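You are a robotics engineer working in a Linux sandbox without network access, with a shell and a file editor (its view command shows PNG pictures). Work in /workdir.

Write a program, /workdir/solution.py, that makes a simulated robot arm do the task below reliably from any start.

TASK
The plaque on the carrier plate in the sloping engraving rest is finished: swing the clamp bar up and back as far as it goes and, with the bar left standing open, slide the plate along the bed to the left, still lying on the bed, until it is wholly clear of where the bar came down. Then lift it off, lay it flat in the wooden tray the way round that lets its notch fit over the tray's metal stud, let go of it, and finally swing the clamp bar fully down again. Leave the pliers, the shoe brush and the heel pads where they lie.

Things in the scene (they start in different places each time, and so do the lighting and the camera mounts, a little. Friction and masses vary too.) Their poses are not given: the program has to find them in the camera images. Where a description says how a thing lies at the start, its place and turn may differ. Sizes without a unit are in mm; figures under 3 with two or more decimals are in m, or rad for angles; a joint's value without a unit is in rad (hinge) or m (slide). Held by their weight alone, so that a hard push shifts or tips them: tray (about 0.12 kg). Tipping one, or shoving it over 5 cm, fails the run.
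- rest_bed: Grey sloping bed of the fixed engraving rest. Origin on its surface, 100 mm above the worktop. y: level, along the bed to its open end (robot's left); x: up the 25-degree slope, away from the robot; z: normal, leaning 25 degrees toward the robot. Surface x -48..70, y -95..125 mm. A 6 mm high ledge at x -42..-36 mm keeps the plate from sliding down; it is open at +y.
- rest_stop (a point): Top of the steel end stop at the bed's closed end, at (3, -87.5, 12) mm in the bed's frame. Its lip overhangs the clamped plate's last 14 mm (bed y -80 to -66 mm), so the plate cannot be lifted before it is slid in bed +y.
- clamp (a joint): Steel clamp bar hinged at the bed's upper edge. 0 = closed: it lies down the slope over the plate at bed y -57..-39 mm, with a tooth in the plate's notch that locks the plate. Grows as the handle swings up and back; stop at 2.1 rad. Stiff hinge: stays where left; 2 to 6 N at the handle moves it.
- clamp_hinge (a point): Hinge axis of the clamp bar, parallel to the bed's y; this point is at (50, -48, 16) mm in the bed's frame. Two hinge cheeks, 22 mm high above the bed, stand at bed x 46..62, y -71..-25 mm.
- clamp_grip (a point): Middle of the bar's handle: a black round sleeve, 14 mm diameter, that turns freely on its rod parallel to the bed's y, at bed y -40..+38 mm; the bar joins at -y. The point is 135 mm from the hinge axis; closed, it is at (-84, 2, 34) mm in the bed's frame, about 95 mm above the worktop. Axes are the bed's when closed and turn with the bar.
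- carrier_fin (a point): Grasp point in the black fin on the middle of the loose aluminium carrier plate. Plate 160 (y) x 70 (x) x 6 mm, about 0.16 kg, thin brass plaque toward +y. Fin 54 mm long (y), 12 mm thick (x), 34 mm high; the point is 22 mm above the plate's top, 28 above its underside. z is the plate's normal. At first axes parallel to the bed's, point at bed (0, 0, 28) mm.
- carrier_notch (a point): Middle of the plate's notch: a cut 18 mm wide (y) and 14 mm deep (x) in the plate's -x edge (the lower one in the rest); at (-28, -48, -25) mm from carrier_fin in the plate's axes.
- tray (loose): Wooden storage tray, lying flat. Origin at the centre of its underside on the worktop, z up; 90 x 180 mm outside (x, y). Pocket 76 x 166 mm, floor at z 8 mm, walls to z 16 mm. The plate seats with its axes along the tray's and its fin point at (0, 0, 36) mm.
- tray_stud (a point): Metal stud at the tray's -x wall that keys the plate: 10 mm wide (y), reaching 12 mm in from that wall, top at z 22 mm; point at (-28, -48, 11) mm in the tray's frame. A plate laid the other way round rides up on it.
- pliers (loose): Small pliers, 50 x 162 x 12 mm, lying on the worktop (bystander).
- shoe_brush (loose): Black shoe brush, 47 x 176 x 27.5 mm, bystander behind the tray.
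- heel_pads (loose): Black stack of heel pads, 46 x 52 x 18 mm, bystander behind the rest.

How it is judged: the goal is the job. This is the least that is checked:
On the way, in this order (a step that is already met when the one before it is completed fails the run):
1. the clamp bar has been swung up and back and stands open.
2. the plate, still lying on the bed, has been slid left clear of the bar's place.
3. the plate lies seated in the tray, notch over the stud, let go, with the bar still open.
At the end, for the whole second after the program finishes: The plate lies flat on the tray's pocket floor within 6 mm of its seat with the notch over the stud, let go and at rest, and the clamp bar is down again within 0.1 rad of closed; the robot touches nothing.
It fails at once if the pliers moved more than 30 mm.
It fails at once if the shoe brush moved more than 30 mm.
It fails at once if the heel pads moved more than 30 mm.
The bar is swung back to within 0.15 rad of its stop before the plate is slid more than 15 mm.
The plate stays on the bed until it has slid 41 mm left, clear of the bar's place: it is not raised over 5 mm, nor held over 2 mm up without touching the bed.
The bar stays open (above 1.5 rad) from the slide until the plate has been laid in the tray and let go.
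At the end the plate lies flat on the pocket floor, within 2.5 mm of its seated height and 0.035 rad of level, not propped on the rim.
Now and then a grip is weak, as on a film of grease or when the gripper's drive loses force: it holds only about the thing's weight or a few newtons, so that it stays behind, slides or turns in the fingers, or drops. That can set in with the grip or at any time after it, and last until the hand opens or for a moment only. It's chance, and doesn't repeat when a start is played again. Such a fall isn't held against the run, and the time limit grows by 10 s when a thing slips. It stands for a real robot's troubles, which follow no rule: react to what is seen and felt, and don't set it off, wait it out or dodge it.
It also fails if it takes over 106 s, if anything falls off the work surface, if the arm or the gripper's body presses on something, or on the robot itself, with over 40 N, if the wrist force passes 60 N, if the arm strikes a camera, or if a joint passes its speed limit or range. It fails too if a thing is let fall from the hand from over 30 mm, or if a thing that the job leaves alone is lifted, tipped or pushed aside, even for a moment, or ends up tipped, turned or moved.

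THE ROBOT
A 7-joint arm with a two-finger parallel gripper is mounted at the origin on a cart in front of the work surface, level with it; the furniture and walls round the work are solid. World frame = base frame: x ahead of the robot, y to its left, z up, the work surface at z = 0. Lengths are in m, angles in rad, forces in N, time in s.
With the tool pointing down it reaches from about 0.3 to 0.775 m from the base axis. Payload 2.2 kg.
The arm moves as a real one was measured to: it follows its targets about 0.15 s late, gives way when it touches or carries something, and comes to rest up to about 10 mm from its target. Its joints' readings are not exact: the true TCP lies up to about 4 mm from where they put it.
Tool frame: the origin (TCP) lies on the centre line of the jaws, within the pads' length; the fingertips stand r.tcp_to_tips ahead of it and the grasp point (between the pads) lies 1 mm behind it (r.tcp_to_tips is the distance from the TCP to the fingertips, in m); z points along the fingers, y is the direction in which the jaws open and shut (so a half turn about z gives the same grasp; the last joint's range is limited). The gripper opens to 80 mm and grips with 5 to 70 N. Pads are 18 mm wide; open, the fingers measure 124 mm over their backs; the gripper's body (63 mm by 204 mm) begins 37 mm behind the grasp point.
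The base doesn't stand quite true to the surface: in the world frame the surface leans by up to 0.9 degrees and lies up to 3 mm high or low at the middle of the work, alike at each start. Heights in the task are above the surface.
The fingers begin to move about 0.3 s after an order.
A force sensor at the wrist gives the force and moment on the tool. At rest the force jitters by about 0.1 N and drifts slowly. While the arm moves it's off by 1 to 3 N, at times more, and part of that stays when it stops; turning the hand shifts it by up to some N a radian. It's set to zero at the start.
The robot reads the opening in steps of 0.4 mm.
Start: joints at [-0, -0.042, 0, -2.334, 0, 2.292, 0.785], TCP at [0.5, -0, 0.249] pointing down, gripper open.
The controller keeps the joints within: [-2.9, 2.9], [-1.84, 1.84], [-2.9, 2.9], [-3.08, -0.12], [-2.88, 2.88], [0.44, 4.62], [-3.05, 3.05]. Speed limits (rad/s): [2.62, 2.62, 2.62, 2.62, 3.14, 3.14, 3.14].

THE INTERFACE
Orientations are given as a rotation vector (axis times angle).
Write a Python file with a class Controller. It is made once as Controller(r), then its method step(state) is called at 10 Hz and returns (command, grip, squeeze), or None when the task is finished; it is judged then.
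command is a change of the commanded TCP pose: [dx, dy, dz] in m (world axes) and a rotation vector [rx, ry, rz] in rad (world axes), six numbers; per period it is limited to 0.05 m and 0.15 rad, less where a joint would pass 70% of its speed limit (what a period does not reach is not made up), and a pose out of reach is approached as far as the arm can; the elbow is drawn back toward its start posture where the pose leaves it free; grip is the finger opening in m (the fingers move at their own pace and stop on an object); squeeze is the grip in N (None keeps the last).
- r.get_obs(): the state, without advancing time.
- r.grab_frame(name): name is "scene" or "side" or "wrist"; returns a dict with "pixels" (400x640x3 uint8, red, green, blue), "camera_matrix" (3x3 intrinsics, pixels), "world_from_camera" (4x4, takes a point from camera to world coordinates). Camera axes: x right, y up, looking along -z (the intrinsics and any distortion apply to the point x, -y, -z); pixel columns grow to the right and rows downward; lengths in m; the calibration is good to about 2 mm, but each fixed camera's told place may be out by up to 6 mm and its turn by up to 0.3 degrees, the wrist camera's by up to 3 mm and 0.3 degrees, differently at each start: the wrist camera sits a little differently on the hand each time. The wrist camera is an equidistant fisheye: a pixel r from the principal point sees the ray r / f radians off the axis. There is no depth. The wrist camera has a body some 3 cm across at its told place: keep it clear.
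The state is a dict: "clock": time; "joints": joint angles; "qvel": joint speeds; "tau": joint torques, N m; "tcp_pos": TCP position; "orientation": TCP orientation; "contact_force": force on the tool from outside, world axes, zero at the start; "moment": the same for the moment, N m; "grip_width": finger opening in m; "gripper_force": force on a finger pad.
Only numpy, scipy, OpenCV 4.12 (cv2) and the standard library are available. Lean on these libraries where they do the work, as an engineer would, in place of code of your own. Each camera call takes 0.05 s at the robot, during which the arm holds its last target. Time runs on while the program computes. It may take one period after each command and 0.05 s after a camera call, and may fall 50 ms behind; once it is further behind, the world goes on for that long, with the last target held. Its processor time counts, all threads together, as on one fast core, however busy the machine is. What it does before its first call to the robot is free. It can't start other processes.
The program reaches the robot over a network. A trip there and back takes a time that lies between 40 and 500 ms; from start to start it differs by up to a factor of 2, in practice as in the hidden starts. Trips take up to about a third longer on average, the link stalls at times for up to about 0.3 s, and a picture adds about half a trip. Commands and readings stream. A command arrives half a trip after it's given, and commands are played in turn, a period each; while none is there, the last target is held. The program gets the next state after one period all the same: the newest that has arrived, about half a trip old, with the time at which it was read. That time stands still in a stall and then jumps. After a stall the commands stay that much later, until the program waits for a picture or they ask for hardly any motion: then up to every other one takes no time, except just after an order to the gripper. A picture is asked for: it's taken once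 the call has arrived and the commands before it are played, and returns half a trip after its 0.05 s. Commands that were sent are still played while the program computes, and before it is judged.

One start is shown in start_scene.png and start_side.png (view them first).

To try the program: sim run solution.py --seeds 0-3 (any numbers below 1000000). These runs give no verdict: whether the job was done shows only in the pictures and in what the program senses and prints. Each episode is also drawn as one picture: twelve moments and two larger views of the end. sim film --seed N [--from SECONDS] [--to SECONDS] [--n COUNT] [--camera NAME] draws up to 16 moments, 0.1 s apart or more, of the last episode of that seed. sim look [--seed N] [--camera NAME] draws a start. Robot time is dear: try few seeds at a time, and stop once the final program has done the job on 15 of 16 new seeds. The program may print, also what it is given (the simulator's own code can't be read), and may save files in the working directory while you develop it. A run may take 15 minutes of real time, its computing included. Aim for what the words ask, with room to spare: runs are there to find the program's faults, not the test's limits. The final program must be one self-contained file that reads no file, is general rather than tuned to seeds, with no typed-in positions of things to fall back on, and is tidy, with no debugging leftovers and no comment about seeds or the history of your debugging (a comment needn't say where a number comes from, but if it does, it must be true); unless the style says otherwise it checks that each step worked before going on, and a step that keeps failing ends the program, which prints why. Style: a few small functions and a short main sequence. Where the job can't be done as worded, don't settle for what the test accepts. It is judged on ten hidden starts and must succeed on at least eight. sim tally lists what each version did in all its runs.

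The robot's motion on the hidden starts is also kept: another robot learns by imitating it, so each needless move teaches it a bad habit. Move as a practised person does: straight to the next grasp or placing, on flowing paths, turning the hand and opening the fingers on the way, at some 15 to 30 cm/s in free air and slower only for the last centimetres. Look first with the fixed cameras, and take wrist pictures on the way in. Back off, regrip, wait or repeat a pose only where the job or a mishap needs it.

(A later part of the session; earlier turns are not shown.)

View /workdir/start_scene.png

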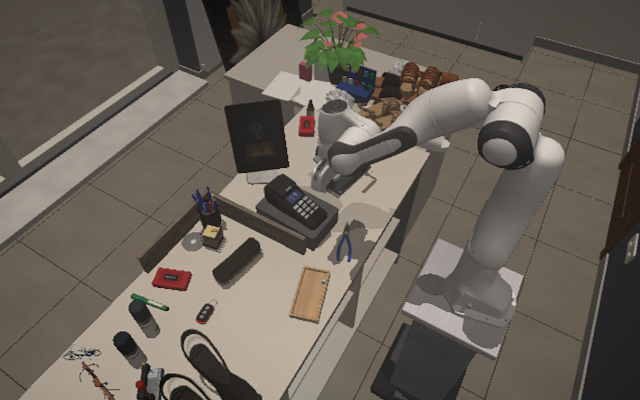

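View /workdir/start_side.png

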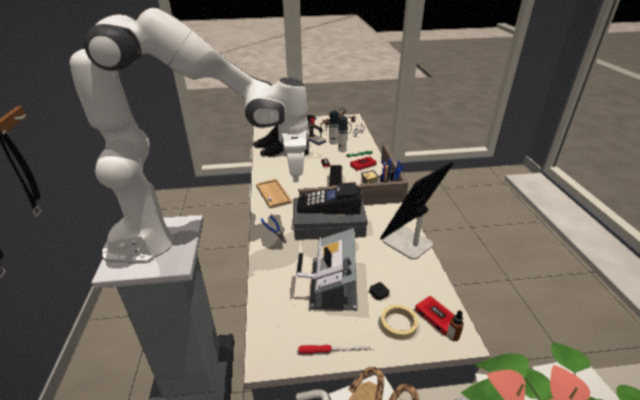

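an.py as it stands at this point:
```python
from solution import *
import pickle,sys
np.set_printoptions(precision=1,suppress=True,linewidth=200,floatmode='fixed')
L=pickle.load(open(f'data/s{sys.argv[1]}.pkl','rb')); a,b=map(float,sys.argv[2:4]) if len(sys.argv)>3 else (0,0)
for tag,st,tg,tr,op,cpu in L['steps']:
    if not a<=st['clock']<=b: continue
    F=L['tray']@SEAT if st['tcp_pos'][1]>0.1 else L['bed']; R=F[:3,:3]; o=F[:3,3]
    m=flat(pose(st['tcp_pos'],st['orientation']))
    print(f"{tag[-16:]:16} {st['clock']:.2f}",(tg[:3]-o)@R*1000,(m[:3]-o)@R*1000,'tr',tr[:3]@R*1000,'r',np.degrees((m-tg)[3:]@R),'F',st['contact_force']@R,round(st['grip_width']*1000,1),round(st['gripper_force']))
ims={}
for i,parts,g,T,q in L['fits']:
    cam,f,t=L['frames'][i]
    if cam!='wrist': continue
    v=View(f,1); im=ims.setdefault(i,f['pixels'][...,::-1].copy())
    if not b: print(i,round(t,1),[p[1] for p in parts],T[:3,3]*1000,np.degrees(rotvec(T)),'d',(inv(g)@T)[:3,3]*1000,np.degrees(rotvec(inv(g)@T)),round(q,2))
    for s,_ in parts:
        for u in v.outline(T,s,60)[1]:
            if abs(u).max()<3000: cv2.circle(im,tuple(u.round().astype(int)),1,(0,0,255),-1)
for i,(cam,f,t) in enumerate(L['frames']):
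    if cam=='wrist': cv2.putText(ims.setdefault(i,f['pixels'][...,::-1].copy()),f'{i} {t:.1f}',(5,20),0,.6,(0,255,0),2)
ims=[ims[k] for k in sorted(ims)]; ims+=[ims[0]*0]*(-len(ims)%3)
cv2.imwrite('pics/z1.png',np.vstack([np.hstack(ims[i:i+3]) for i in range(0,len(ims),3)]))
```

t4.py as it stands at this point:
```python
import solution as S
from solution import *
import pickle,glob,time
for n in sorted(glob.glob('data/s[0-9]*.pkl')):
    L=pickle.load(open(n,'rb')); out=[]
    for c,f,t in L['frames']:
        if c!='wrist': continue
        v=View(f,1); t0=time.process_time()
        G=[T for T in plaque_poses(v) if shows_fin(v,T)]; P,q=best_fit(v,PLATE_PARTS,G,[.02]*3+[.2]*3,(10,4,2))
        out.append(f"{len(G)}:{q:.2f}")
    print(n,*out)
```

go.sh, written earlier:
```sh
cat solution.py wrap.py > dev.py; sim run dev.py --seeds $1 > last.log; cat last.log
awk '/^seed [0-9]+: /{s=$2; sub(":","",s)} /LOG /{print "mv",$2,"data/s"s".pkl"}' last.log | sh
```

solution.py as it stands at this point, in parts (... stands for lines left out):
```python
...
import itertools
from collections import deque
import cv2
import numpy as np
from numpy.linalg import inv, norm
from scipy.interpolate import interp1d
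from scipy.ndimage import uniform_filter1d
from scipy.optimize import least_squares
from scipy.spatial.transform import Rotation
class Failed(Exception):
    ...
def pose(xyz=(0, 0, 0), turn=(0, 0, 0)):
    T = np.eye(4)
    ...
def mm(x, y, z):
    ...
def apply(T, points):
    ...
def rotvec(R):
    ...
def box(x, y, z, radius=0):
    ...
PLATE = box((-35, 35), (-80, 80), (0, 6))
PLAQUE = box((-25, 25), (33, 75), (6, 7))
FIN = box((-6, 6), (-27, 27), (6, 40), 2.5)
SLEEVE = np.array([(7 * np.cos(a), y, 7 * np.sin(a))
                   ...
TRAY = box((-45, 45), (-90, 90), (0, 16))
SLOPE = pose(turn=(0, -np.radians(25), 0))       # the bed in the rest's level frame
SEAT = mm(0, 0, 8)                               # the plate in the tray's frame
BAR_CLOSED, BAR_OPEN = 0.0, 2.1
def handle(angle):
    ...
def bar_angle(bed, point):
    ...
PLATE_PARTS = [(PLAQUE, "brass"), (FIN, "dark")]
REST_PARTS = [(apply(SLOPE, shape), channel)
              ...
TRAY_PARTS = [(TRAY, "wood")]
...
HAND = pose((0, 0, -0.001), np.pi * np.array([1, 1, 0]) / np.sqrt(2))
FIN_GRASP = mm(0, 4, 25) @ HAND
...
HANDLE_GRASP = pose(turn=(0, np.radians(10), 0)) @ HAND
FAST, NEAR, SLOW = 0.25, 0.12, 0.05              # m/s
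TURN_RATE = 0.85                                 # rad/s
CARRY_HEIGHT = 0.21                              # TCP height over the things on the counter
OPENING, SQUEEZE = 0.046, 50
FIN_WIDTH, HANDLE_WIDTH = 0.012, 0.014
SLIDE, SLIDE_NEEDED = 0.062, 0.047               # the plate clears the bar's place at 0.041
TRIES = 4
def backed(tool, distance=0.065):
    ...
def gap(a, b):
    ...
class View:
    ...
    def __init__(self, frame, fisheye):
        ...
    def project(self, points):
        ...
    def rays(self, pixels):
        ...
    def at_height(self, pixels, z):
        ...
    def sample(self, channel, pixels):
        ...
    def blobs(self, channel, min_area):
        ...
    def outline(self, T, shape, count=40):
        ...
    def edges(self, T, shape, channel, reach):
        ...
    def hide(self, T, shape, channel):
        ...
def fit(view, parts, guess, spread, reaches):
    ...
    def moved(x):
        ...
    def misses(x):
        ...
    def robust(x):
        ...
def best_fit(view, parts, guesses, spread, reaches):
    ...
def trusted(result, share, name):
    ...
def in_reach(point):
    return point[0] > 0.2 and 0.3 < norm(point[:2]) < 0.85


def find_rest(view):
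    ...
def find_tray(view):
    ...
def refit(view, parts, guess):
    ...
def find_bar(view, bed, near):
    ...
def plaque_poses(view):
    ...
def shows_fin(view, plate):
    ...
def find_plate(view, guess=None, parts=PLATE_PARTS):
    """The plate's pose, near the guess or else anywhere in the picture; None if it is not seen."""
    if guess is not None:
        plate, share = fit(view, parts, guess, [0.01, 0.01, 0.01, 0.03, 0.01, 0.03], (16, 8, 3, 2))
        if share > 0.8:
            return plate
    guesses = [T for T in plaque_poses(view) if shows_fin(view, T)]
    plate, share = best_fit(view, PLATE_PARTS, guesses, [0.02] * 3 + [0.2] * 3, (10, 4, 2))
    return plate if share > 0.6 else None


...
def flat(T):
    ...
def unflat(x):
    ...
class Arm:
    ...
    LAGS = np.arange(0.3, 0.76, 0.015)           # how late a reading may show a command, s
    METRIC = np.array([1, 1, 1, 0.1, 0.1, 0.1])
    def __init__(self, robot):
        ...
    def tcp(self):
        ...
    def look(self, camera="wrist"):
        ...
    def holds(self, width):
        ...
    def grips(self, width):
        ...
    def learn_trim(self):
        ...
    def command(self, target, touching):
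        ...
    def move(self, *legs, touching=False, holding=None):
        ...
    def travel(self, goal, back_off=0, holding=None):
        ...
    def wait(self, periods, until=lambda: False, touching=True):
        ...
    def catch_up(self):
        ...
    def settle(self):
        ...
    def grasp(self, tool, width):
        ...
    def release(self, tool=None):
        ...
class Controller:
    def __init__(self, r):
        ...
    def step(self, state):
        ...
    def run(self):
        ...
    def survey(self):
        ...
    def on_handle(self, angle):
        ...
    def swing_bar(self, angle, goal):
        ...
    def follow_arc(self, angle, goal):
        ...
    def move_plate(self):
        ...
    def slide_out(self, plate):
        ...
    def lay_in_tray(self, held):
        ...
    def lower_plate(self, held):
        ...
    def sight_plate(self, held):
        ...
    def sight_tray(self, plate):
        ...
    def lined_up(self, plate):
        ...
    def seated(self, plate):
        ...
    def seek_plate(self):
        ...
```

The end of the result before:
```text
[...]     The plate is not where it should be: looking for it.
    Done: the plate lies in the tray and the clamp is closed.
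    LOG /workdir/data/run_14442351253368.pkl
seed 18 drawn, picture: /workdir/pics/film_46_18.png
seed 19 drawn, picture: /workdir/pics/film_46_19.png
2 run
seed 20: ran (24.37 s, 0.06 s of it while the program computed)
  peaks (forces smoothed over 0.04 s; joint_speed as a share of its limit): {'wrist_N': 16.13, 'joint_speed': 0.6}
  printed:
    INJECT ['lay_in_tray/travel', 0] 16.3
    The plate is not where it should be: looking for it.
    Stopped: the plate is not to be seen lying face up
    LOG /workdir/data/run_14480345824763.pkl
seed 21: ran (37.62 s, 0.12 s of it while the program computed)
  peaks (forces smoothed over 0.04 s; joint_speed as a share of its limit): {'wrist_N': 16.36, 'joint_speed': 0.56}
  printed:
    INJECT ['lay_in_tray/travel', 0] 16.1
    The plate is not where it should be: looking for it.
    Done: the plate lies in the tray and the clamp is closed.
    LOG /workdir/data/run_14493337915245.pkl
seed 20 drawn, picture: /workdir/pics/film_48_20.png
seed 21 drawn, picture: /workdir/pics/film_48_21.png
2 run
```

```bash
cd /workdir; for s in 18 19 20 21; do python3 an.py $s >/dev/null; python3 - <<E
import cv2;im=cv2.imread('pics/z1.png');cv2.imwrite('pics/r$s.png',im[400:1200] if $s==20 else __import__('numpy').hstack([im[400:800],im[800:1200,:0]]))
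E
done; python3 -c "
import cv2,numpy as np;cv2.imwrite('pics/z1.png',np.vstack([cv2.imread(f'pics/r{s}.png') for s in (18,19,21,20)]))"; python3 sm.py 18 19 21
```

View /workdir/pics/z1.png

View /workdir/pics/film_48_20.png

```text
== seed 18 rest [ 572.0 -220.8   99.7] -9 tray [480.1 292.5  -5.5] 22 maxcpu 0.17 shares [0.98, 1.0, 0.94, 0.95, 1.0, 0.53, 0.97, 0.21, 0.56]
   grasp@5.5(9) [-81.4   1.8  33.7] | swingF 15 | end [132.8   1.8 122.1] F10 | grasp@12.8(10) [ 0.3  3.0 26.3] | 
   slide dx -0.1..3.7 dz -0.8..0.0 dy 37 Fz 1..11 | grasp@20.8(9) [-204.7   88.8   20.1] | hover(4) | seat [-0.8 -0.9  6.5] F[ 0.5 -1.7  2.4] | grasp@33.4(10) [133.1   2.6 121.8] | swingF 15 | end [-84.9   2.7  31.7] F15
   WEAK [(16.0, 12.1, 0)] ... [(16.0, 12.1, 0)] 1
   final plate [-0.1 -0.5  0.8] [-0.2 -0.4 -0.7]
== seed 19 rest [ 588.9 -220.0   97.1] -9 tray [590.2 333.6  -7.3] -6 maxcpu 0.26 shares [0.99, 1.0, 0.92, 0.9, 1.0, 0.42, 0.38, 0.75, 0.44]
   grasp@5.1(9) [-82.0   2.0  33.8] | swingF 17 | end [135.4   2.2 122.3] F10 | grasp@12.2(9) [ 0.8  3.0 25.9] | 
   slide dx -0.1..3.4 dz -1.0..0.0 dy 44 Fz -0..11 | grasp@22.1(9) [-201.4   17.9   13.9] | hover(4) | seat [-0.6 -1.1  5.5] F[-0.9 -0.4  0.8] | grasp@35.0(8) [135.1   2.4 123.4] | swingF 14 | end [-82.3   2.5  34.0] F15
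   WEAK [(15.3, 12.9, 0), (15.3, 12.9, 0), (15.3, 12.9, 0)] ... [(15.3, 12.9, 0), (15.3, 12.9, 0)] 3
   final plate [ 0.1 -0.0  0.7] [ 0.1 -0.5 -1.0]
== seed 21 rest [ 532.4 -202.4   98.2] -9 tray [516.7 325.8  -6.9] 16 maxcpu 0.14 shares [0.99, 1.0, 0.93, 0.94, 1.0, 0.51, 0.99, 0.74, 0.5]
   grasp@5.1(9) [-82.8   1.6  34.8] | swingF 16 | end [133.6   1.1 123.2] F9 | grasp@12.5(9) [ 2.5  2.0 25.8] | 
   slide dx -0.2..2.7 dz -1.0..0.0 dy 49 Fz 0..10 | grasp@21.4(9) [-78.7 435.9 -30.1] | seat [-0.6 -1.0  4.7] F[-1.0 -0.3  1.4] | grasp@31.4(9) [135.4   2.1 123.0] | swingF 15 | end [-84.4   2.7  32.7] F16
   WEAK [(16.6, 12.9, 0)] ... [(16.6, 12.9, 0)] 1
   final plate [-0.0 -1.1  0.6] [ 0.0 -0.2  0.1]
```

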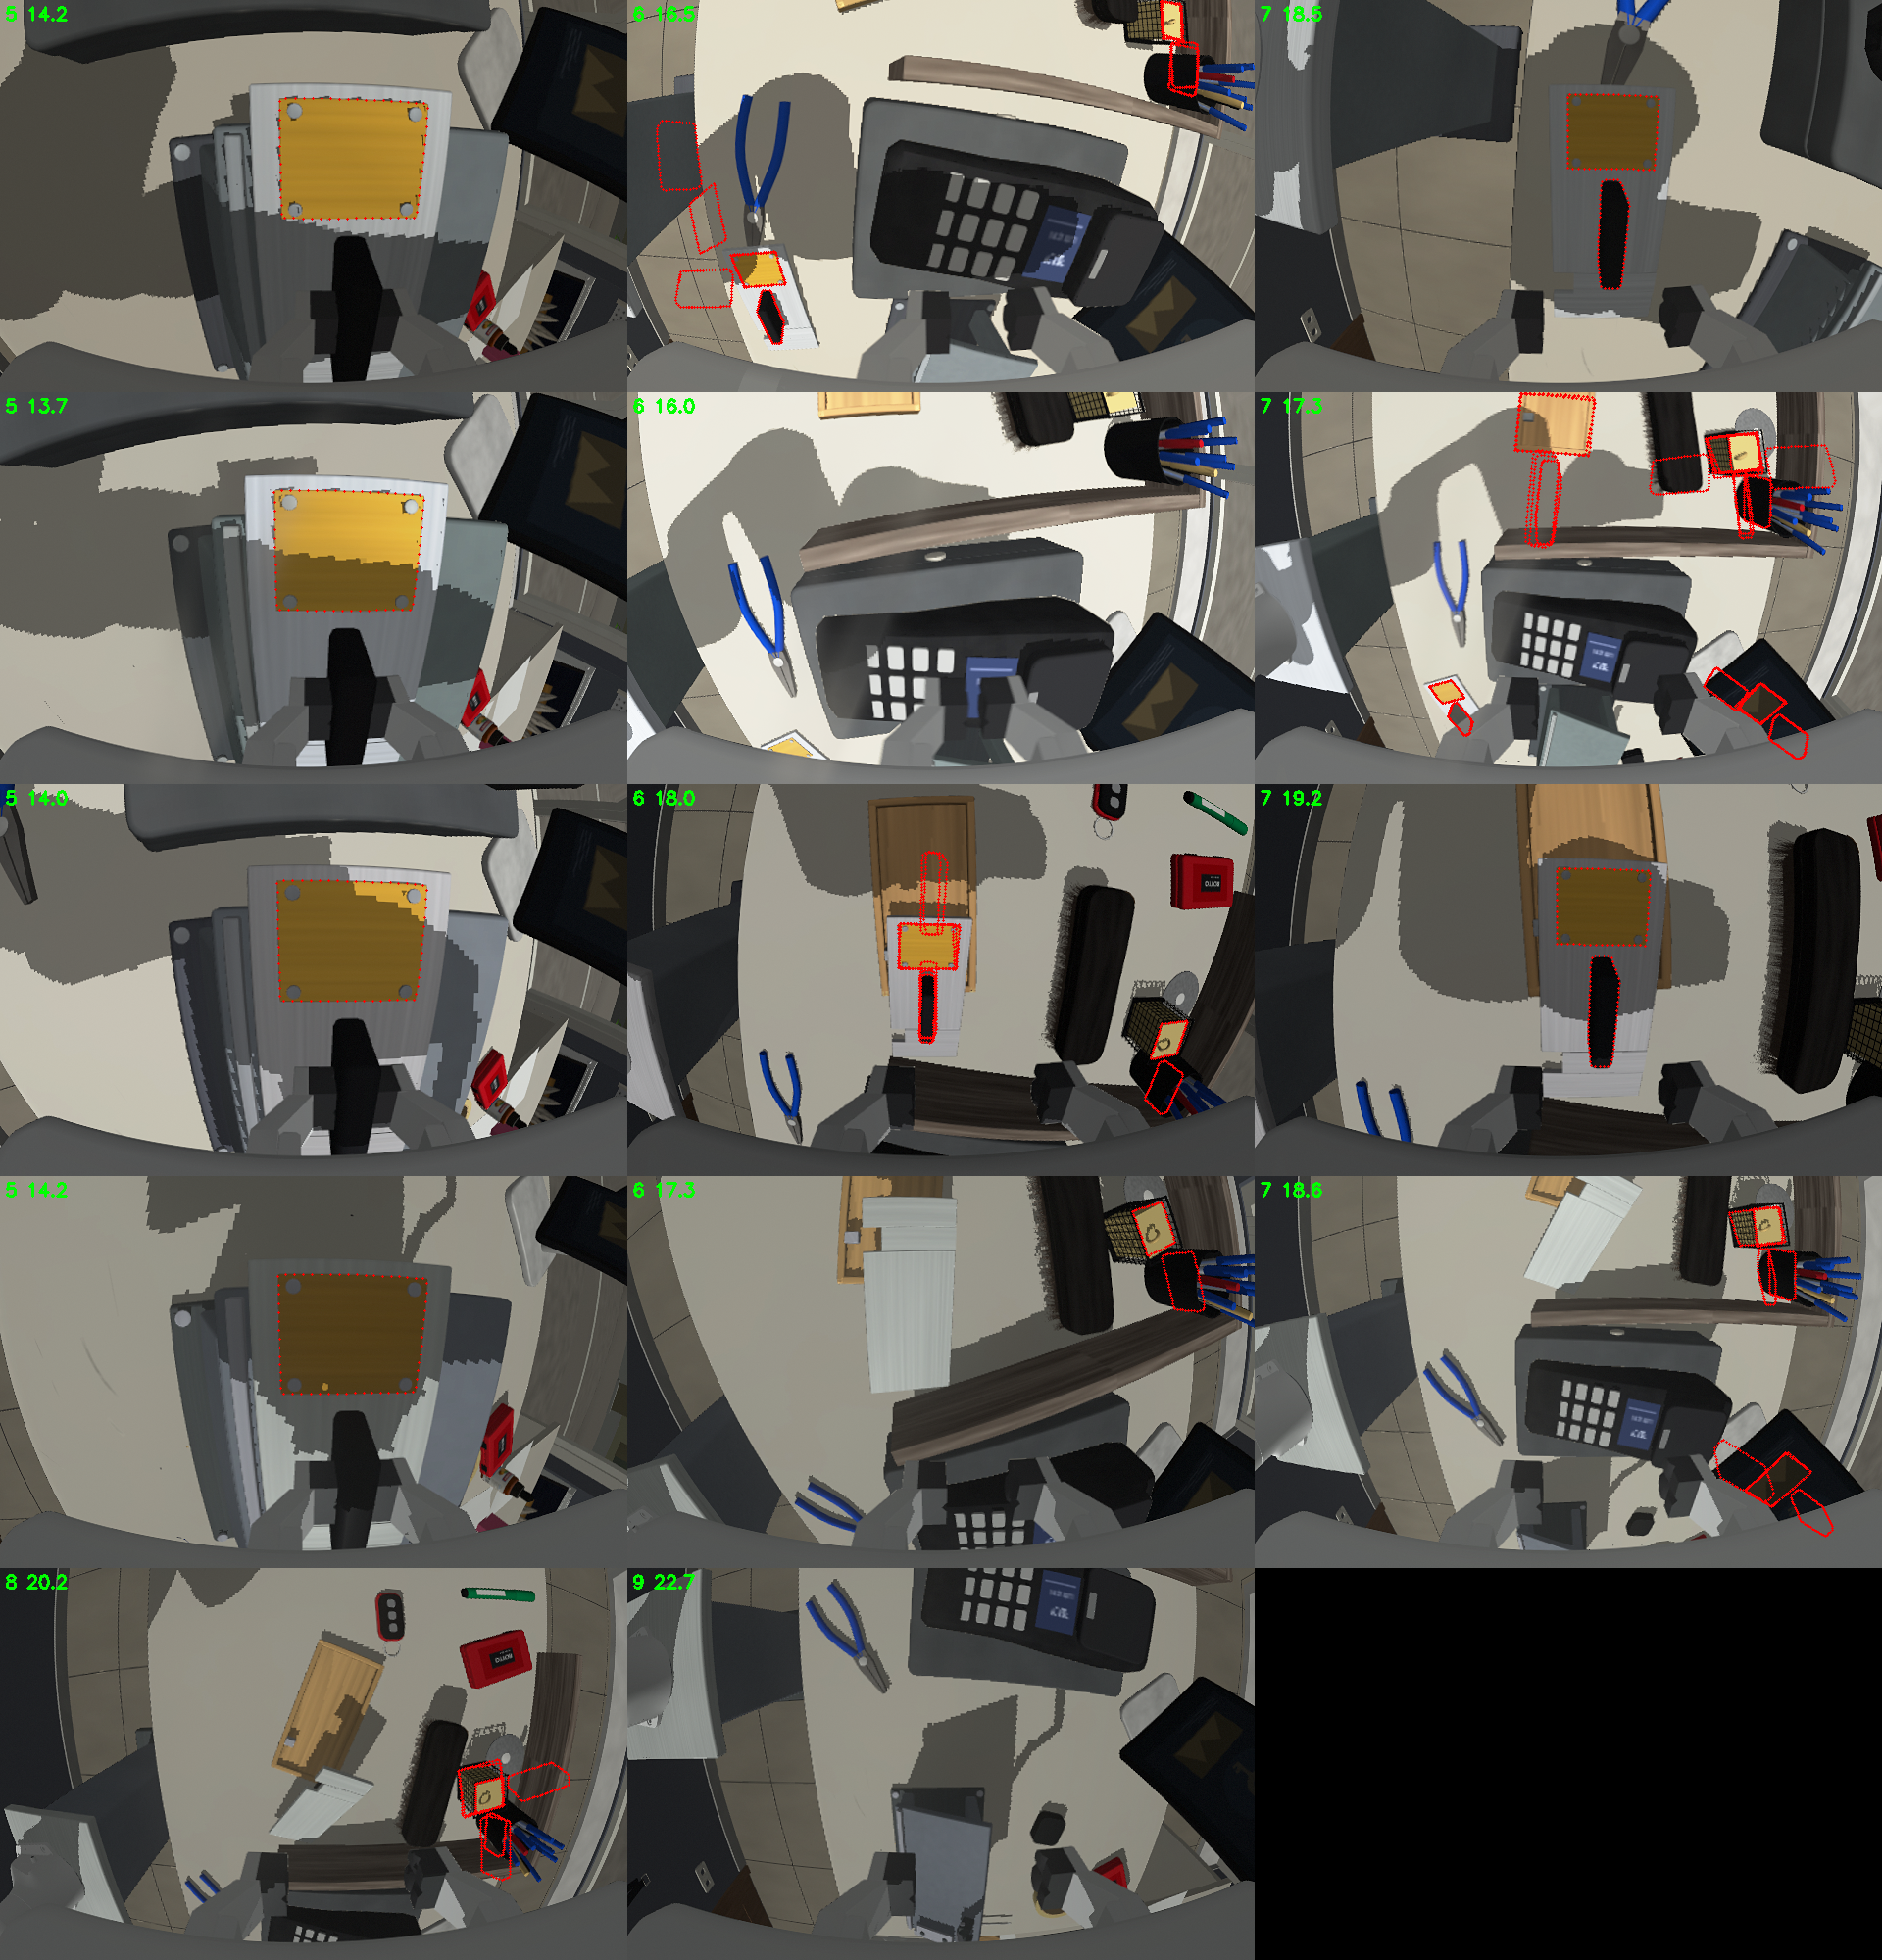

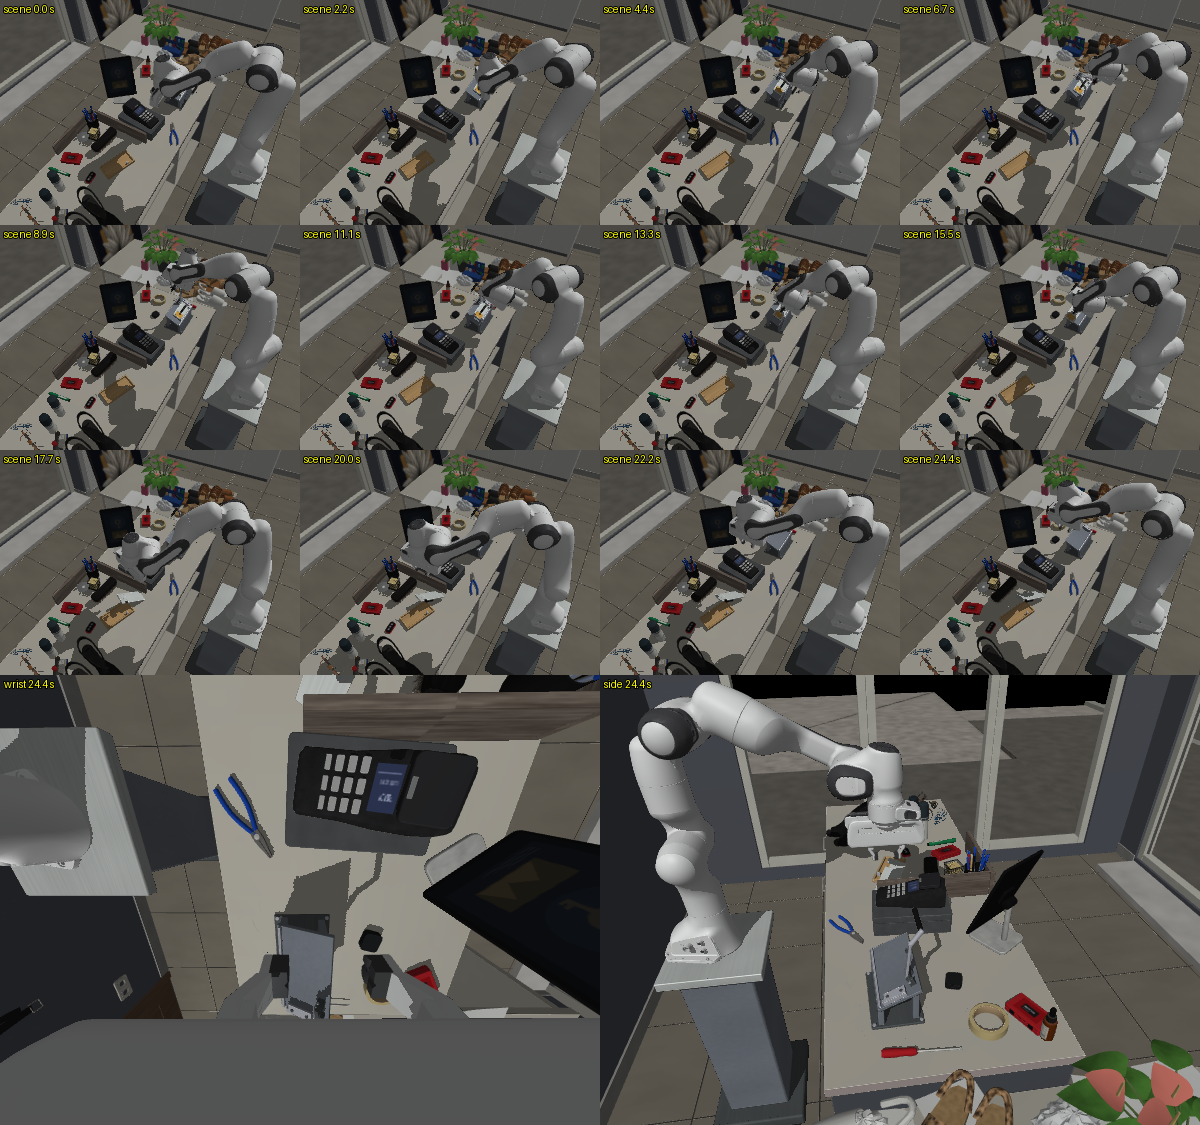

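```bash
cd /workdir; cat > t4.py <<'E'
from solution import *
import pickle,glob,time
np.set_printoptions(precision=2,suppress=True)
for s,ii in ((18,(6,7)),(19,(6,7,8)),(20,(6,7,8,9)),(21,(6,7)),(10,(8,))):
    L=pickle.load(open(f'data/s{s}.pkl','rb'))
    for i in ii:
        v=View(L['frames'][i][1],1); seen=set()
        for T in plaque_poses(v):
            if not shows_fin(v,T): continue
            P,q=fit(v,PLATE_PARTS,T,[.02]*3+[.2]*3,(10,4,2)); k=tuple((P[:3,3]/.03).round())
            if q>.5 and k not in seen: seen.add(k);print(s,i,P[:3,3],round(q,2),round(P[2,2],2),'brass',v.sample('brass',v.project(apply(P,box((-15,15),(44,64),(7,7))))[None]).mean().round(2),'metal',v.sample('brass',v.project(apply(P,box((-30,30),(40,68),(6,6))))[None]).mean().round(2))
E
python3 t4.py
```

```text
18 6 [ 0.34 -0.03  0.05] 0.52 0.93 brass 1.33 metal 0.01
18 6 [ 0.39 -0.11  0.  ] 0.98 1.0 brass 1.32 metal 0.01
18 6 [0.82 0.2  0.05] 0.56 0.99 brass 0.66 metal 0.36
18 7 [0.38 0.   0.01] 0.59 1.0 brass 1.23 metal 0.0
18 7 [ 0.39 -0.11  0.  ] 0.96 1.0 brass 1.23 metal 0.0
19 7 [ 0.41 -0.17 -0.  ] 0.75 1.0 brass 0.92 metal 0.0
19 7 [ 0.4  -0.18 -0.01] 0.75 1.0 brass 0.92 metal 0.0
19 7 [0.8  0.2  0.07] 0.6 0.98 brass 0.62 metal 0.31
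19 8 [ 0.41 -0.17 -0.  ] 0.95 1.0 brass 1.22 metal -0.04
20 7 [0.69 0.06 0.22] 0.59 0.96 brass 0.37 metal -0.08
20 7 [0.77 0.21 0.11] 0.51 0.6 brass 0.56 metal 0.04
20 7 [0.79 0.2  0.08] 0.59 0.97 brass 0.61 metal 0.36
20 8 [0.82 0.21 0.06] 0.56 0.98 brass 0.62 metal 0.16
21 6 [0.52 0.34 0.03] 0.51 0.98 brass 1.33 metal -0.01
21 6 [0.54 0.24 0.01] 0.99 0.98 brass 1.33 metal -0.01
21 6 [0.54 0.23 0.02] 0.74 0.88 brass 1.33 metal 0.25
21 6 [0.54 0.24 0.05] 0.78 0.77 brass 1.34 metal -0.01
21 6 [0.82 0.21 0.06] 0.56 0.99 brass 0.63 metal 0.27
21 7 [0.54 0.24 0.01] 0.96 0.98 brass 1.24 metal -0.01
10 8 [ 0.54 -0.13  0.09] 0.54 0.89 brass 1.42 metal 0.0
10 8 [ 0.53 -0.24  0.1 ] 0.98 0.9 brass 1.43 metal 0.01
10 8 [ 0.52 -0.23  0.12] 0.75 0.66 brass 1.43 metal 0.0
```

```bash
cd /workdir; python3 - <<'E'
s=open('solution.py').read()
def rep(a,b):
    global s
    assert s.count(a)==1,a
    s=s.replace(a,b)
rep("plate if share > 0.6 else","plate if share > 0.66 else")
rep("0.3 < norm(point[:2]) < 0.85","0.3 < norm(point[:2]) < 0.8")
rep("if shows_fin(view, T)]","if in_reach(T[:3, 3]) and shows_fin(view, T)]")
open('solution.py','w').write(s)
E
sed -n 1,400p solution.py | sed -n '195,400p'; sh go.sh 100-107 | grep -v -e drawn -e LOG -e printed; python3 sm.py 10{0..7}
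```

```text
    def robust(x):
        miss = misses(x) * 3 / reach
        return np.r_[np.sign(miss) * np.sqrt(np.log1p(miss ** 2)) * reach / 3, x]

    x = np.zeros(6)
    for reach in reaches:
        found = [view.edges(moved(x), shape, channel, reach) for shape, channel in parts]
        points, pixels, normals = map(np.concatenate, zip(*found))
        x = least_squares(robust, x, method="lm", max_nfev=60, xtol=1e-3, ftol=1e-3).x
    return moved(x), np.sum(abs(misses(x)) < 1.2) / (40 * len(parts))


def best_fit(view, parts, guesses, spread, reaches):
    fits = [fit(view, parts, guess, spread, reaches) for guess in guesses]
    return max(fits, key=lambda f: f[1], default=(None, 0))


def trusted(result, share, name):
    if result[1] < share:
        raise Failed(f"cannot make out the {name}")
    return result[0]


def in_reach(point):
    return point[0] > 0.2 and 0.3 < norm(point[:2]) < 0.8


def find_rest(view):
    """The rest's level frame: brass with the dark fin, bright plate and dark handle beside it."""
    probes = [("brass", 1, (-18, 64, 7), (18, 64, 7)), ("brass", 1, (16, 40, 7), (16, 68, 7)),
              ("dark", 1, (0, -20, 25), (0, 20, 25)), ("dark", -1, (28, -30, 6), (28, 28, 6)),
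              ("dark", 1, (-84, -32, 34), (-84, 30, 34)), ("dark", -1, (-104, -32, 34), (-104, 30, 34))]
    plaques = [view.at_height(blob.mean(axis=0), 0.106) for blob in view.blobs("brass", 12)]
    cells = {tuple(np.round(p[:2] / 0.005) + step) for p in plaques if in_reach(p)
             for step in itertools.product(range(-2, 3), repeat=2)}
    if not cells:
        raise Failed("cannot make out the engraving rest")
    places = np.c_[0.005 * np.array(sorted(cells)), np.full(len(cells), 0.106)]
    guesses = []
    for yaw in np.arange(-0.7, 0.71, 0.05):
        turn, score = pose(turn=(0, 0, yaw)) @ mm(0, -54, -6), 0
        for channel, sign, start, end in probes:
            line = apply(turn @ SLOPE, np.linspace(start, end, 6) / 1000)
            score += sign * view.sample(channel, view.project(places[:, None] + line)).mean(axis=1)
        best = np.argmax(np.nan_to_num(score, nan=-np.inf))
        guesses.append((np.nan_to_num(score[best]), pose(places[best]) @ turn))
    leading = [T for _, T in sorted(guesses, key=lambda g: -g[0])[:6]]
    spread = [0.02, 0.02, 0.001, 0.001, 0.001, 0.2]
    return trusted(best_fit(view, REST_PARTS, leading, spread, (3, 2)), 0.45, "engraving rest")


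def find_tray(view):
    """The tray's frame: a wooden patch of its size, turned so that the grey stud is in place."""
    guesses = []
    for blob in view.blobs("wood", 300):
        floor = view.at_height(blob, 0.012)[:, :2].astype(np.float32)
        centre, size, degrees = cv2.minAreaRect(floor)
        if in_reach(centre) and norm(np.sort(size) - (0.095, 0.185)) < 0.035:
            guesses.append(pose((*centre, 0), (0, 0, np.radians(degrees + 90 * (size[0] > size[1])))))
    spread = [0.02, 0.02, 0.001, 0.001, 0.001, 0.2]
    tray = trusted(best_fit(view, TRAY_PARTS, guesses, spread, (4, 2)), 0.5, "tray")
    stud = box((-34, -30), (-50, -46), (18, 22))
    return min((tray, tray @ pose(turn=(0, 0, np.pi))),
               key=lambda T: view.sample("wood", view.project(apply(T, stud))[None]).mean())


def refit(view, parts, guess):
    """Sharpen the pose of something that stands on the worktop, searching wider if need be."""
    spread = [0.02, 0.02, 0.004, 0.007, 0.007, 0.1]
    result = fit(view, parts, guess, spread, (20, 10, 4, 2))
    if result[1] > 0.45:
        return result
    around = [guess @ pose((0.015 * x, 0.015 * y, 0), (0, 0, 0.12 * a))
              for x, y, a in itertools.product((-1, 0, 1), repeat=3)]
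    return best_fit(view, parts, around, spread, (20, 10, 4, 2))


def find_bar(view, bed, near):
    """The bar's angle, from its handle; looked for about the angle near."""
    angles = np.clip(near + np.arange(-6, 7) * 0.08, BAR_CLOSED, BAR_OPEN)
    guesses = [bed @ handle(a) @ pose(turn=(0, a, 0)) for a in np.unique(angles)]
    spread = [0.002, 0.001, 0.005, 0.002, 0.001, 0.005]
    sleeve = trusted(best_fit(view, [(SLEEVE, "dark")], guesses, spread, (8, 3)), 0.45, "handle")
    return bar_angle(bed, sleeve[:3, 3])


def plaque_poses(view):
    """Every face-up plate pose that would explain a four-cornered brass patch."""
    corners = np.array([(-25, -21, 0), (-25, 21, 0), (25, 21, 0), (25, -21, 0)]) / 1000
    for blob in view.blobs("brass", 400):
        hull = cv2.convexHull(view.rays(blob)[:, :2].astype(np.float32))
        if len(hull) < 4:
            continue
        quad = cv2.approxPolyN(hull, 4).reshape(4, 2).astype(float)
        for order, k in itertools.product((quad, quad[::-1]), range(4)):
            _, turns, places, errors = cv2.solvePnPGeneric(
                corners, np.roll(order, k, axis=0), np.eye(3), None, flags=cv2.SOLVEPNP_IPPE)
            for turn, place, error in zip(turns, places, errors):
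                T = view.camera @ pose(place[:, 0], turn[:, 0]) @ mm(0, -54, -7)
                if error[0] * view.focal < 4 and T[2, 2] > 0.5 and -0.03 < T[2, 3] < 0.3:
                    yield T


def shows_fin(view, plate):
    """Whether the fin's place is much darker than the bare metal beside the plaque."""
    fin, metal = (np.median(view.sample("dark", view.project(apply(plate, points))[None]))
                  for points in (box((-2, 2), (12, 22), (14, 28)), box((-30, 30), (40, 68), (6, 6))))
    return fin - metal > 0.3


def find_plate(view, guess=None, parts=PLATE_PARTS):
    """The plate's pose, near the guess or else anywhere in the picture; None if it is not seen."""
    if guess is not None:
        plate, share = fit(view, parts, guess, [0.01, 0.01, 0.01, 0.03, 0.01, 0.03], (16, 8, 3, 2))
        if share > 0.8:
            return plate
    guesses = [T for T in plaque_poses(view) if in_reach(T[:3, 3]) and shows_fin(view, T)]
    plate, share = best_fit(view, PLATE_PARTS, guesses, [0.02] * 3 + [0.2] * 3, (10, 4, 2))
    return plate if share > 0.66 else None


# ---------------------------------------------------------------- arm

def flat(T):
    """A tool pose as six numbers: place, and turn away from the plain downward grasp."""
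    return np.r_[T[:3, 3], rotvec(T[:3, :3] @ HAND[:3, :3].T)]


def unflat(x):
    return pose(x[:3], x[3:]) @ pose(turn=rotvec(HAND))


class Arm:
    """Plays smooth paths and cancels the arm's steady tracking error."""

    LAGS = np.arange(0.3, 0.76, 0.015)           # how late a reading may show a command, s
    METRIC = np.array([1, 1, 1, 0.1, 0.1, 0.1])

    def __init__(self, robot):
        self.robot = robot
        self.state = robot.get_obs()
        self.target = self.sent = flat(self.tcp)
        self.trim = np.zeros(6)
        self.history = deque([np.r_[t, self.target, self.trim] for t in (-2, -1)], maxlen=12)
        self.opening = self.state["grip_width"]
        self.view = None                         # the latest picture

    @property
    def tcp(self):
        return pose(self.state["tcp_pos"], self.state["orientation"])

    def look(self, camera="wrist"):
        self.view = View(self.robot.grab_frame(camera), camera == "wrist")
        self.state = self.robot.get_obs()
        return self.view

    def holds(self, width):
        return abs(self.state["grip_width"] - width) < 0.004

    def grips(self, width):
        return self.holds(width) and self.state["gripper_force"] > SQUEEZE / 2

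    def learn_trim(self):
        """Compare the reading with the recent target that it is nearest to."""
        past = np.array(self.history)
        times = np.clip(self.state["clock"] - self.LAGS, past[0, 0], past[-1, 0])
        targets, trims = np.hsplit(interp1d(past[:, 0], past[:, 1:], axis=0)(times), 2)
        errors = targets - flat(self.tcp)
        k = np.argmin(norm(errors * self.METRIC, axis=1))
        speed = norm((targets[0] - targets[-1]) * self.METRIC) / np.ptp(self.LAGS)
        self.trim = self.trim + 0.45 / (1 + (speed / 0.1) ** 2) * (trims[k] + errors[k] - self.trim)

    def command(self, target, touching):
        """One period's command. The trim rests during contact, where it would only build force."""
        if norm(self.state["contact_force"]) > 35:
            raise Failed("the hand has run into something")
        clock = max(self.state["clock"], self.history[-1][0] + 0.09)
        if clock > self.history[-1][0] + 0.2:
            self.history.append(np.r_[clock - 0.1, self.target, self.trim])
        if not touching:
            self.learn_trim()
        self.history.append(np.r_[clock, target, self.trim])
        old, new = unflat(self.sent), unflat(target + self.trim)
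        self.target, self.sent = target, target + self.trim
        return np.r_[new[:3, 3] - old[:3, 3], rotvec(new @ inv(old))], self.opening, SQUEEZE

    def move(self, *legs, touching=False, holding=None):
        """Flow through (pose, speed) legs; returns False at once if the held width is lost."""
        points = np.array([self.target] + [flat(T) for T, _ in legs])
        spans = [max(norm(d[:3]) / speed, norm(d[3:]) / TURN_RATE, 1e-3)
                 for d, (_, speed) in zip(np.diff(points, axis=0), legs)]
        times = np.r_[0, np.cumsum(spans)]
        ticks = np.clip(np.arange(-0.2, times[-1] + 0.3, 0.02), 0, times[-1])
        path = uniform_filter1d(interp1d(times, points, axis=0)(ticks), 21, axis=0, mode="nearest")
        for target in path[5::5]:
            if holding and not self.holds(holding):
                return False
            yield self.command(target, touching)
        return True

    def travel(self, goal, back_off=0, holding=None):
        """Draw back along the fingers, then pass over the things on the counter to the goal."""
        clear = backed(unflat(self.target), back_off)
        a, b = flat(clear), flat(goal)
        distance = norm((b - a)[:2])
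        over = [a + (b - a) * 0.04 / distance, b + (a - b) * 0.08 / distance] if distance > 0.12 else []
seed 100: ran (32.52 s, 0.11 s of it while the program computed)
  peaks (forces smoothed over 0.04 s; joint_speed as a share of its limit): {'wrist_N': 16.7, 'joint_speed': 0.6}
    Done: the plate lies in the tray and the clamp is closed.
seed 101: ran (32.92 s, 0.05 s of it while the program computed)
  peaks (forces smoothed over 0.04 s; joint_speed as a share of its limit): {'wrist_N': 16.54, 'joint_speed': 0.53}
    Done: the plate lies in the tray and the clamp is closed.
seed 102: ran (32.26 s)
  peaks (forces smoothed over 0.04 s; joint_speed as a share of its limit): {'wrist_N': 15.69, 'joint_speed': 0.61}
    Done: the plate lies in the tray and the clamp is closed.
seed 103: ran (37.63 s, 0.11 s of it while the program computed)
  peaks (forces smoothed over 0.04 s; joint_speed as a share of its limit): {'wrist_N': 19.27, 'joint_speed': 0.57}
    The plate has caught on the tray: lifting it to aim again.
    Done: the plate lies in the tray and the clamp is closed.
seed 104: ran (32.97 s, 0.14 s of it while the program computed)
  peaks (forces smoothed over 0.04 s; joint_speed as a share of its limit): {'wrist_N': 15.81, 'joint_speed': 0.6}
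    Done: the plate lies in the tray and the clamp is closed.
seed 105: ran (32.57 s)
  peaks (forces smoothed over 0.04 s; joint_speed as a share of its limit): {'wrist_N': 15.77, 'joint_speed': 0.6}
    Done: the plate lies in the tray and the clamp is closed.
seed 106: ran (34.28 s, 0.11 s of it while the program computed)
  peaks (forces smoothed over 0.04 s; joint_speed as a share of its limit): {'wrist_N': 16.75, 'joint_speed': 0.64}
    Done: the plate lies in the tray and the clamp is closed.
seed 107: ran (33.07 s, 0.1 s of it while the program computed)
  peaks (forces smoothed over 0.04 s; joint_speed as a share of its limit): {'wrist_N': 15.49, 'joint_speed': 0.61}
    Done: the plate lies in the tray and the clamp is closed.
8 run
== seed 100 rest [ 545.1 -334.8   99.4] -10 tray [436.3 215.1  -6.7] -20 maxcpu 0.08 shares [0.85, 1.0, 0.95, 0.93, 1.0, 1.0, 0.57, 1.0, 0.62]
   grasp@5.2(9) [-81.3   1.7  34.2] | swingF 16 | end [133.3   1.9 123.1] F12 | grasp@12.4(9) [ 0.3  2.8 25.7] | 
   slide dx -0.0..3.5 dz -1.0..0.0 dy 39 Fz 2..11 | hover(1) | seat [ 2.0 -0.1  6.5] F[-0.6 -0.3  6.0] | grasp@26.3(9) [136.4   1.9 121.1] | swingF 17 | end [-84.8   1.7  28.5] F16
   final plate [2.1 0.7 1.1] [-0.5 -0.6 -0.6]
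== seed 101 rest [ 571.5 -266.5   99.4] 3 tray [462.2 271.8  -6.6] 17 maxcpu 0.06 shares [0.97, 0.93, 0.95, 0.94, 1.0, 1.0, 0.57, 1.0, 0.65]
   grasp@5.4(10) [-84.7   1.2  33.0] | swingF 17 | end [133.1   0.2 121.6] F10 | grasp@12.9(9) [ 1.1  2.3 26.0] | 
   slide dx -0.0..3.0 dz -1.0..0.2 dy 39 Fz -3..7 | hover(3) | seat [-0.6 -0.4  5.3] F[-1.0 -2.2  1.1] | grasp@26.7(9) [135.3   2.1 121.6] | swingF 14 | end [-84.8   3.1  30.9] F15
   final plate [-0.1 -0.2  0.6] [-0.1 -0.3 -0.8]
== seed 102 rest [ 538.3 -245.4   95.3] -4 tray [593.9 316.8  -9.8] -14 maxcpu 0.07 shares [0.97, 1.0, 0.93, 0.96, 1.0, 1.0, 0.6, 1.0, 0.6]
   grasp@4.9(9) [-82.4   1.4  33.7] | swingF 15 | end [133.9   0.8 122.0] F7 | grasp@12.1(9) [ 2.0  1.7 25.8] | 
   slide dx -0.4..2.5 dz -0.7..0.1 dy 28 Fz -5..6 | hover(2) | seat [-0.7 -0.7  5.1] F[-0.5 -0.2  0.5] | grasp@26.1(9) [135.1   2.1 124.1] | swingF 13 | end [-83.6   2.6  34.6] F14
   final plate [-0.5 -0.6  0.8] [ 0.0 -0.1 -1.3]
== seed 103 rest [ 424.0 -257.3   98.0] 9 tray [488.8 290.7  -7.4] 22 maxcpu 0.07 shares [0.78, 1.0, 0.97, 0.99, 1.0, 1.0, 0.57, 1.0, 0.62]
   grasp@5.6(11) [-84.7   0.0  30.8] | swingF 18 | end [131.9  -0.2 119.5] F11 | grasp@13.2(9) [ 1.1  2.9 26.6] | 
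   slide dx -0.5..0.7 dz -7.4..0.0 dy 38 Fz 1..4 | hover(1) | seat [-1.4 -0.2 11.4] F[-2.0  0.6  7.5] | hover(6) | seat [-2.3  0.1  4.7] F[-1.4  0.5  2.0] | grasp@31.4(9) [134.5   1.6 123.8] | swingF 13 | end [-85.1   1.6  33.5] F18
   WEAK [(13.5, 11.7, 27), (13.6, 11.7, 26), (13.7, 11.7, 26)] ... [(14.0, 11.7, 26), (14.1, 11.7, 26)] 7
   final plate [-1.2  0.2  0.6] [ 0.3  0.1 -0.3]
== seed 104 rest [ 542.1 -283.4   99.3] -8 tray [523.3 348.7  -6.9] 4 maxcpu 0.07 shares [0.98, 1.0, 0.97, 1.0, 1.0, 1.0, 0.6, 1.0, 0.65]
   grasp@5.0(9) [-83.5   1.6  33.4] | swingF 16 | end [134.0   1.7 122.6] F11 | grasp@12.2(9) [ 1.5  2.2 26.6] | 
   slide dx -0.3..2.8 dz -1.0..0.0 dy 44 Fz 2..10 | hover(4) | seat [-0.5 -0.9  4.8] F[-0.6  0.6  0.3] | grasp@26.8(9) [135.5   2.4 122.4] | swingF 14 | end [-83.6   2.4  31.6] F15
   final plate [-0.1 -0.6  0.6] [ 0.3 -0.2 -0.9]
== seed 105 rest [ 519.6 -281.8   99.2] 1 tray [576.8 298.0  -6.9] 22 maxcpu 0.07 shares [0.98, 1.0, 0.96, 0.94, 1.0, 1.0, 0.57, 1.0, 0.6]
   grasp@4.9(8) [-82.6   0.9  33.2] | swingF 17 | end [130.5  -0.6 121.6] F10 | grasp@12.3(10) [ 1.4  2.5 27.0] | 
   slide dx 0.0..3.1 dz -1.2..0.2 dy 37 Fz -3..8 | hover(1) | seat [-1.1 -0.1  5.4] F[-2.1 -2.0  4.4] | grasp@26.4(10) [132.8   1.5 122.0] | swingF 14 | end [-87.3   2.8  30.9] F18
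   final plate [-0.5  0.1  0.8] [-0.1 -0.0 -0.9]
== seed 106 rest [ 494.6 -331.1  100.0] 0 tray [435.8 213.6  -6.1] -39 maxcpu 0.07 shares [0.92, 0.97, 0.94, 0.97, 1.0, 1.0, 0.6, 1.0, 0.62]
   grasp@5.8(9) [-80.9   0.9  33.9] | swingF 16 | end [132.9   1.1 123.1] F10 | grasp@13.2(10) [ 1.5  3.3 27.0] | 
   slide dx 0.0..3.1 dz -1.2..0.1 dy 40 Fz 1..12 | hover(7) | seat [ 1.0 -0.5  5.0] F[-1.4 -0.6  2.2] | grasp@27.9(10) [133.4   0.8 120.5] | swingF 16 | end [-85.0   0.6  29.3] F17
   final plate [0.9 0.7 0.7] [-0.0 -0.2 -1.1]
== seed 107 rest [ 485.5 -343.7   98.0] 6 tray [482.4 303.1  -9.0] -25 maxcpu 0.09 shares [0.88, 1.0, 0.92, 0.91, 1.0, 1.0, 0.6, 1.0, 0.62]
   grasp@5.1(8) [-80.8   0.4  33.7] | swingF 16 | end [132.7  -0.4 121.8] F8 | grasp@12.3(9) [ 1.4  1.8 26.6] | 
   slide dx -0.0..2.6 dz -1.4..0.0 dy 40 Fz 4..12 | hover(2) | seat [ 0.6 -0.2  5.5] F[-0.2  0.4  2.1] | grasp@26.8(9) [134.6   0.7 121.2] | swingF 15 | end [-85.5   1.3  30.9] F16
   final plate [0.5 1.3 0.7] [-0.1 -0.0 -1.2]
```

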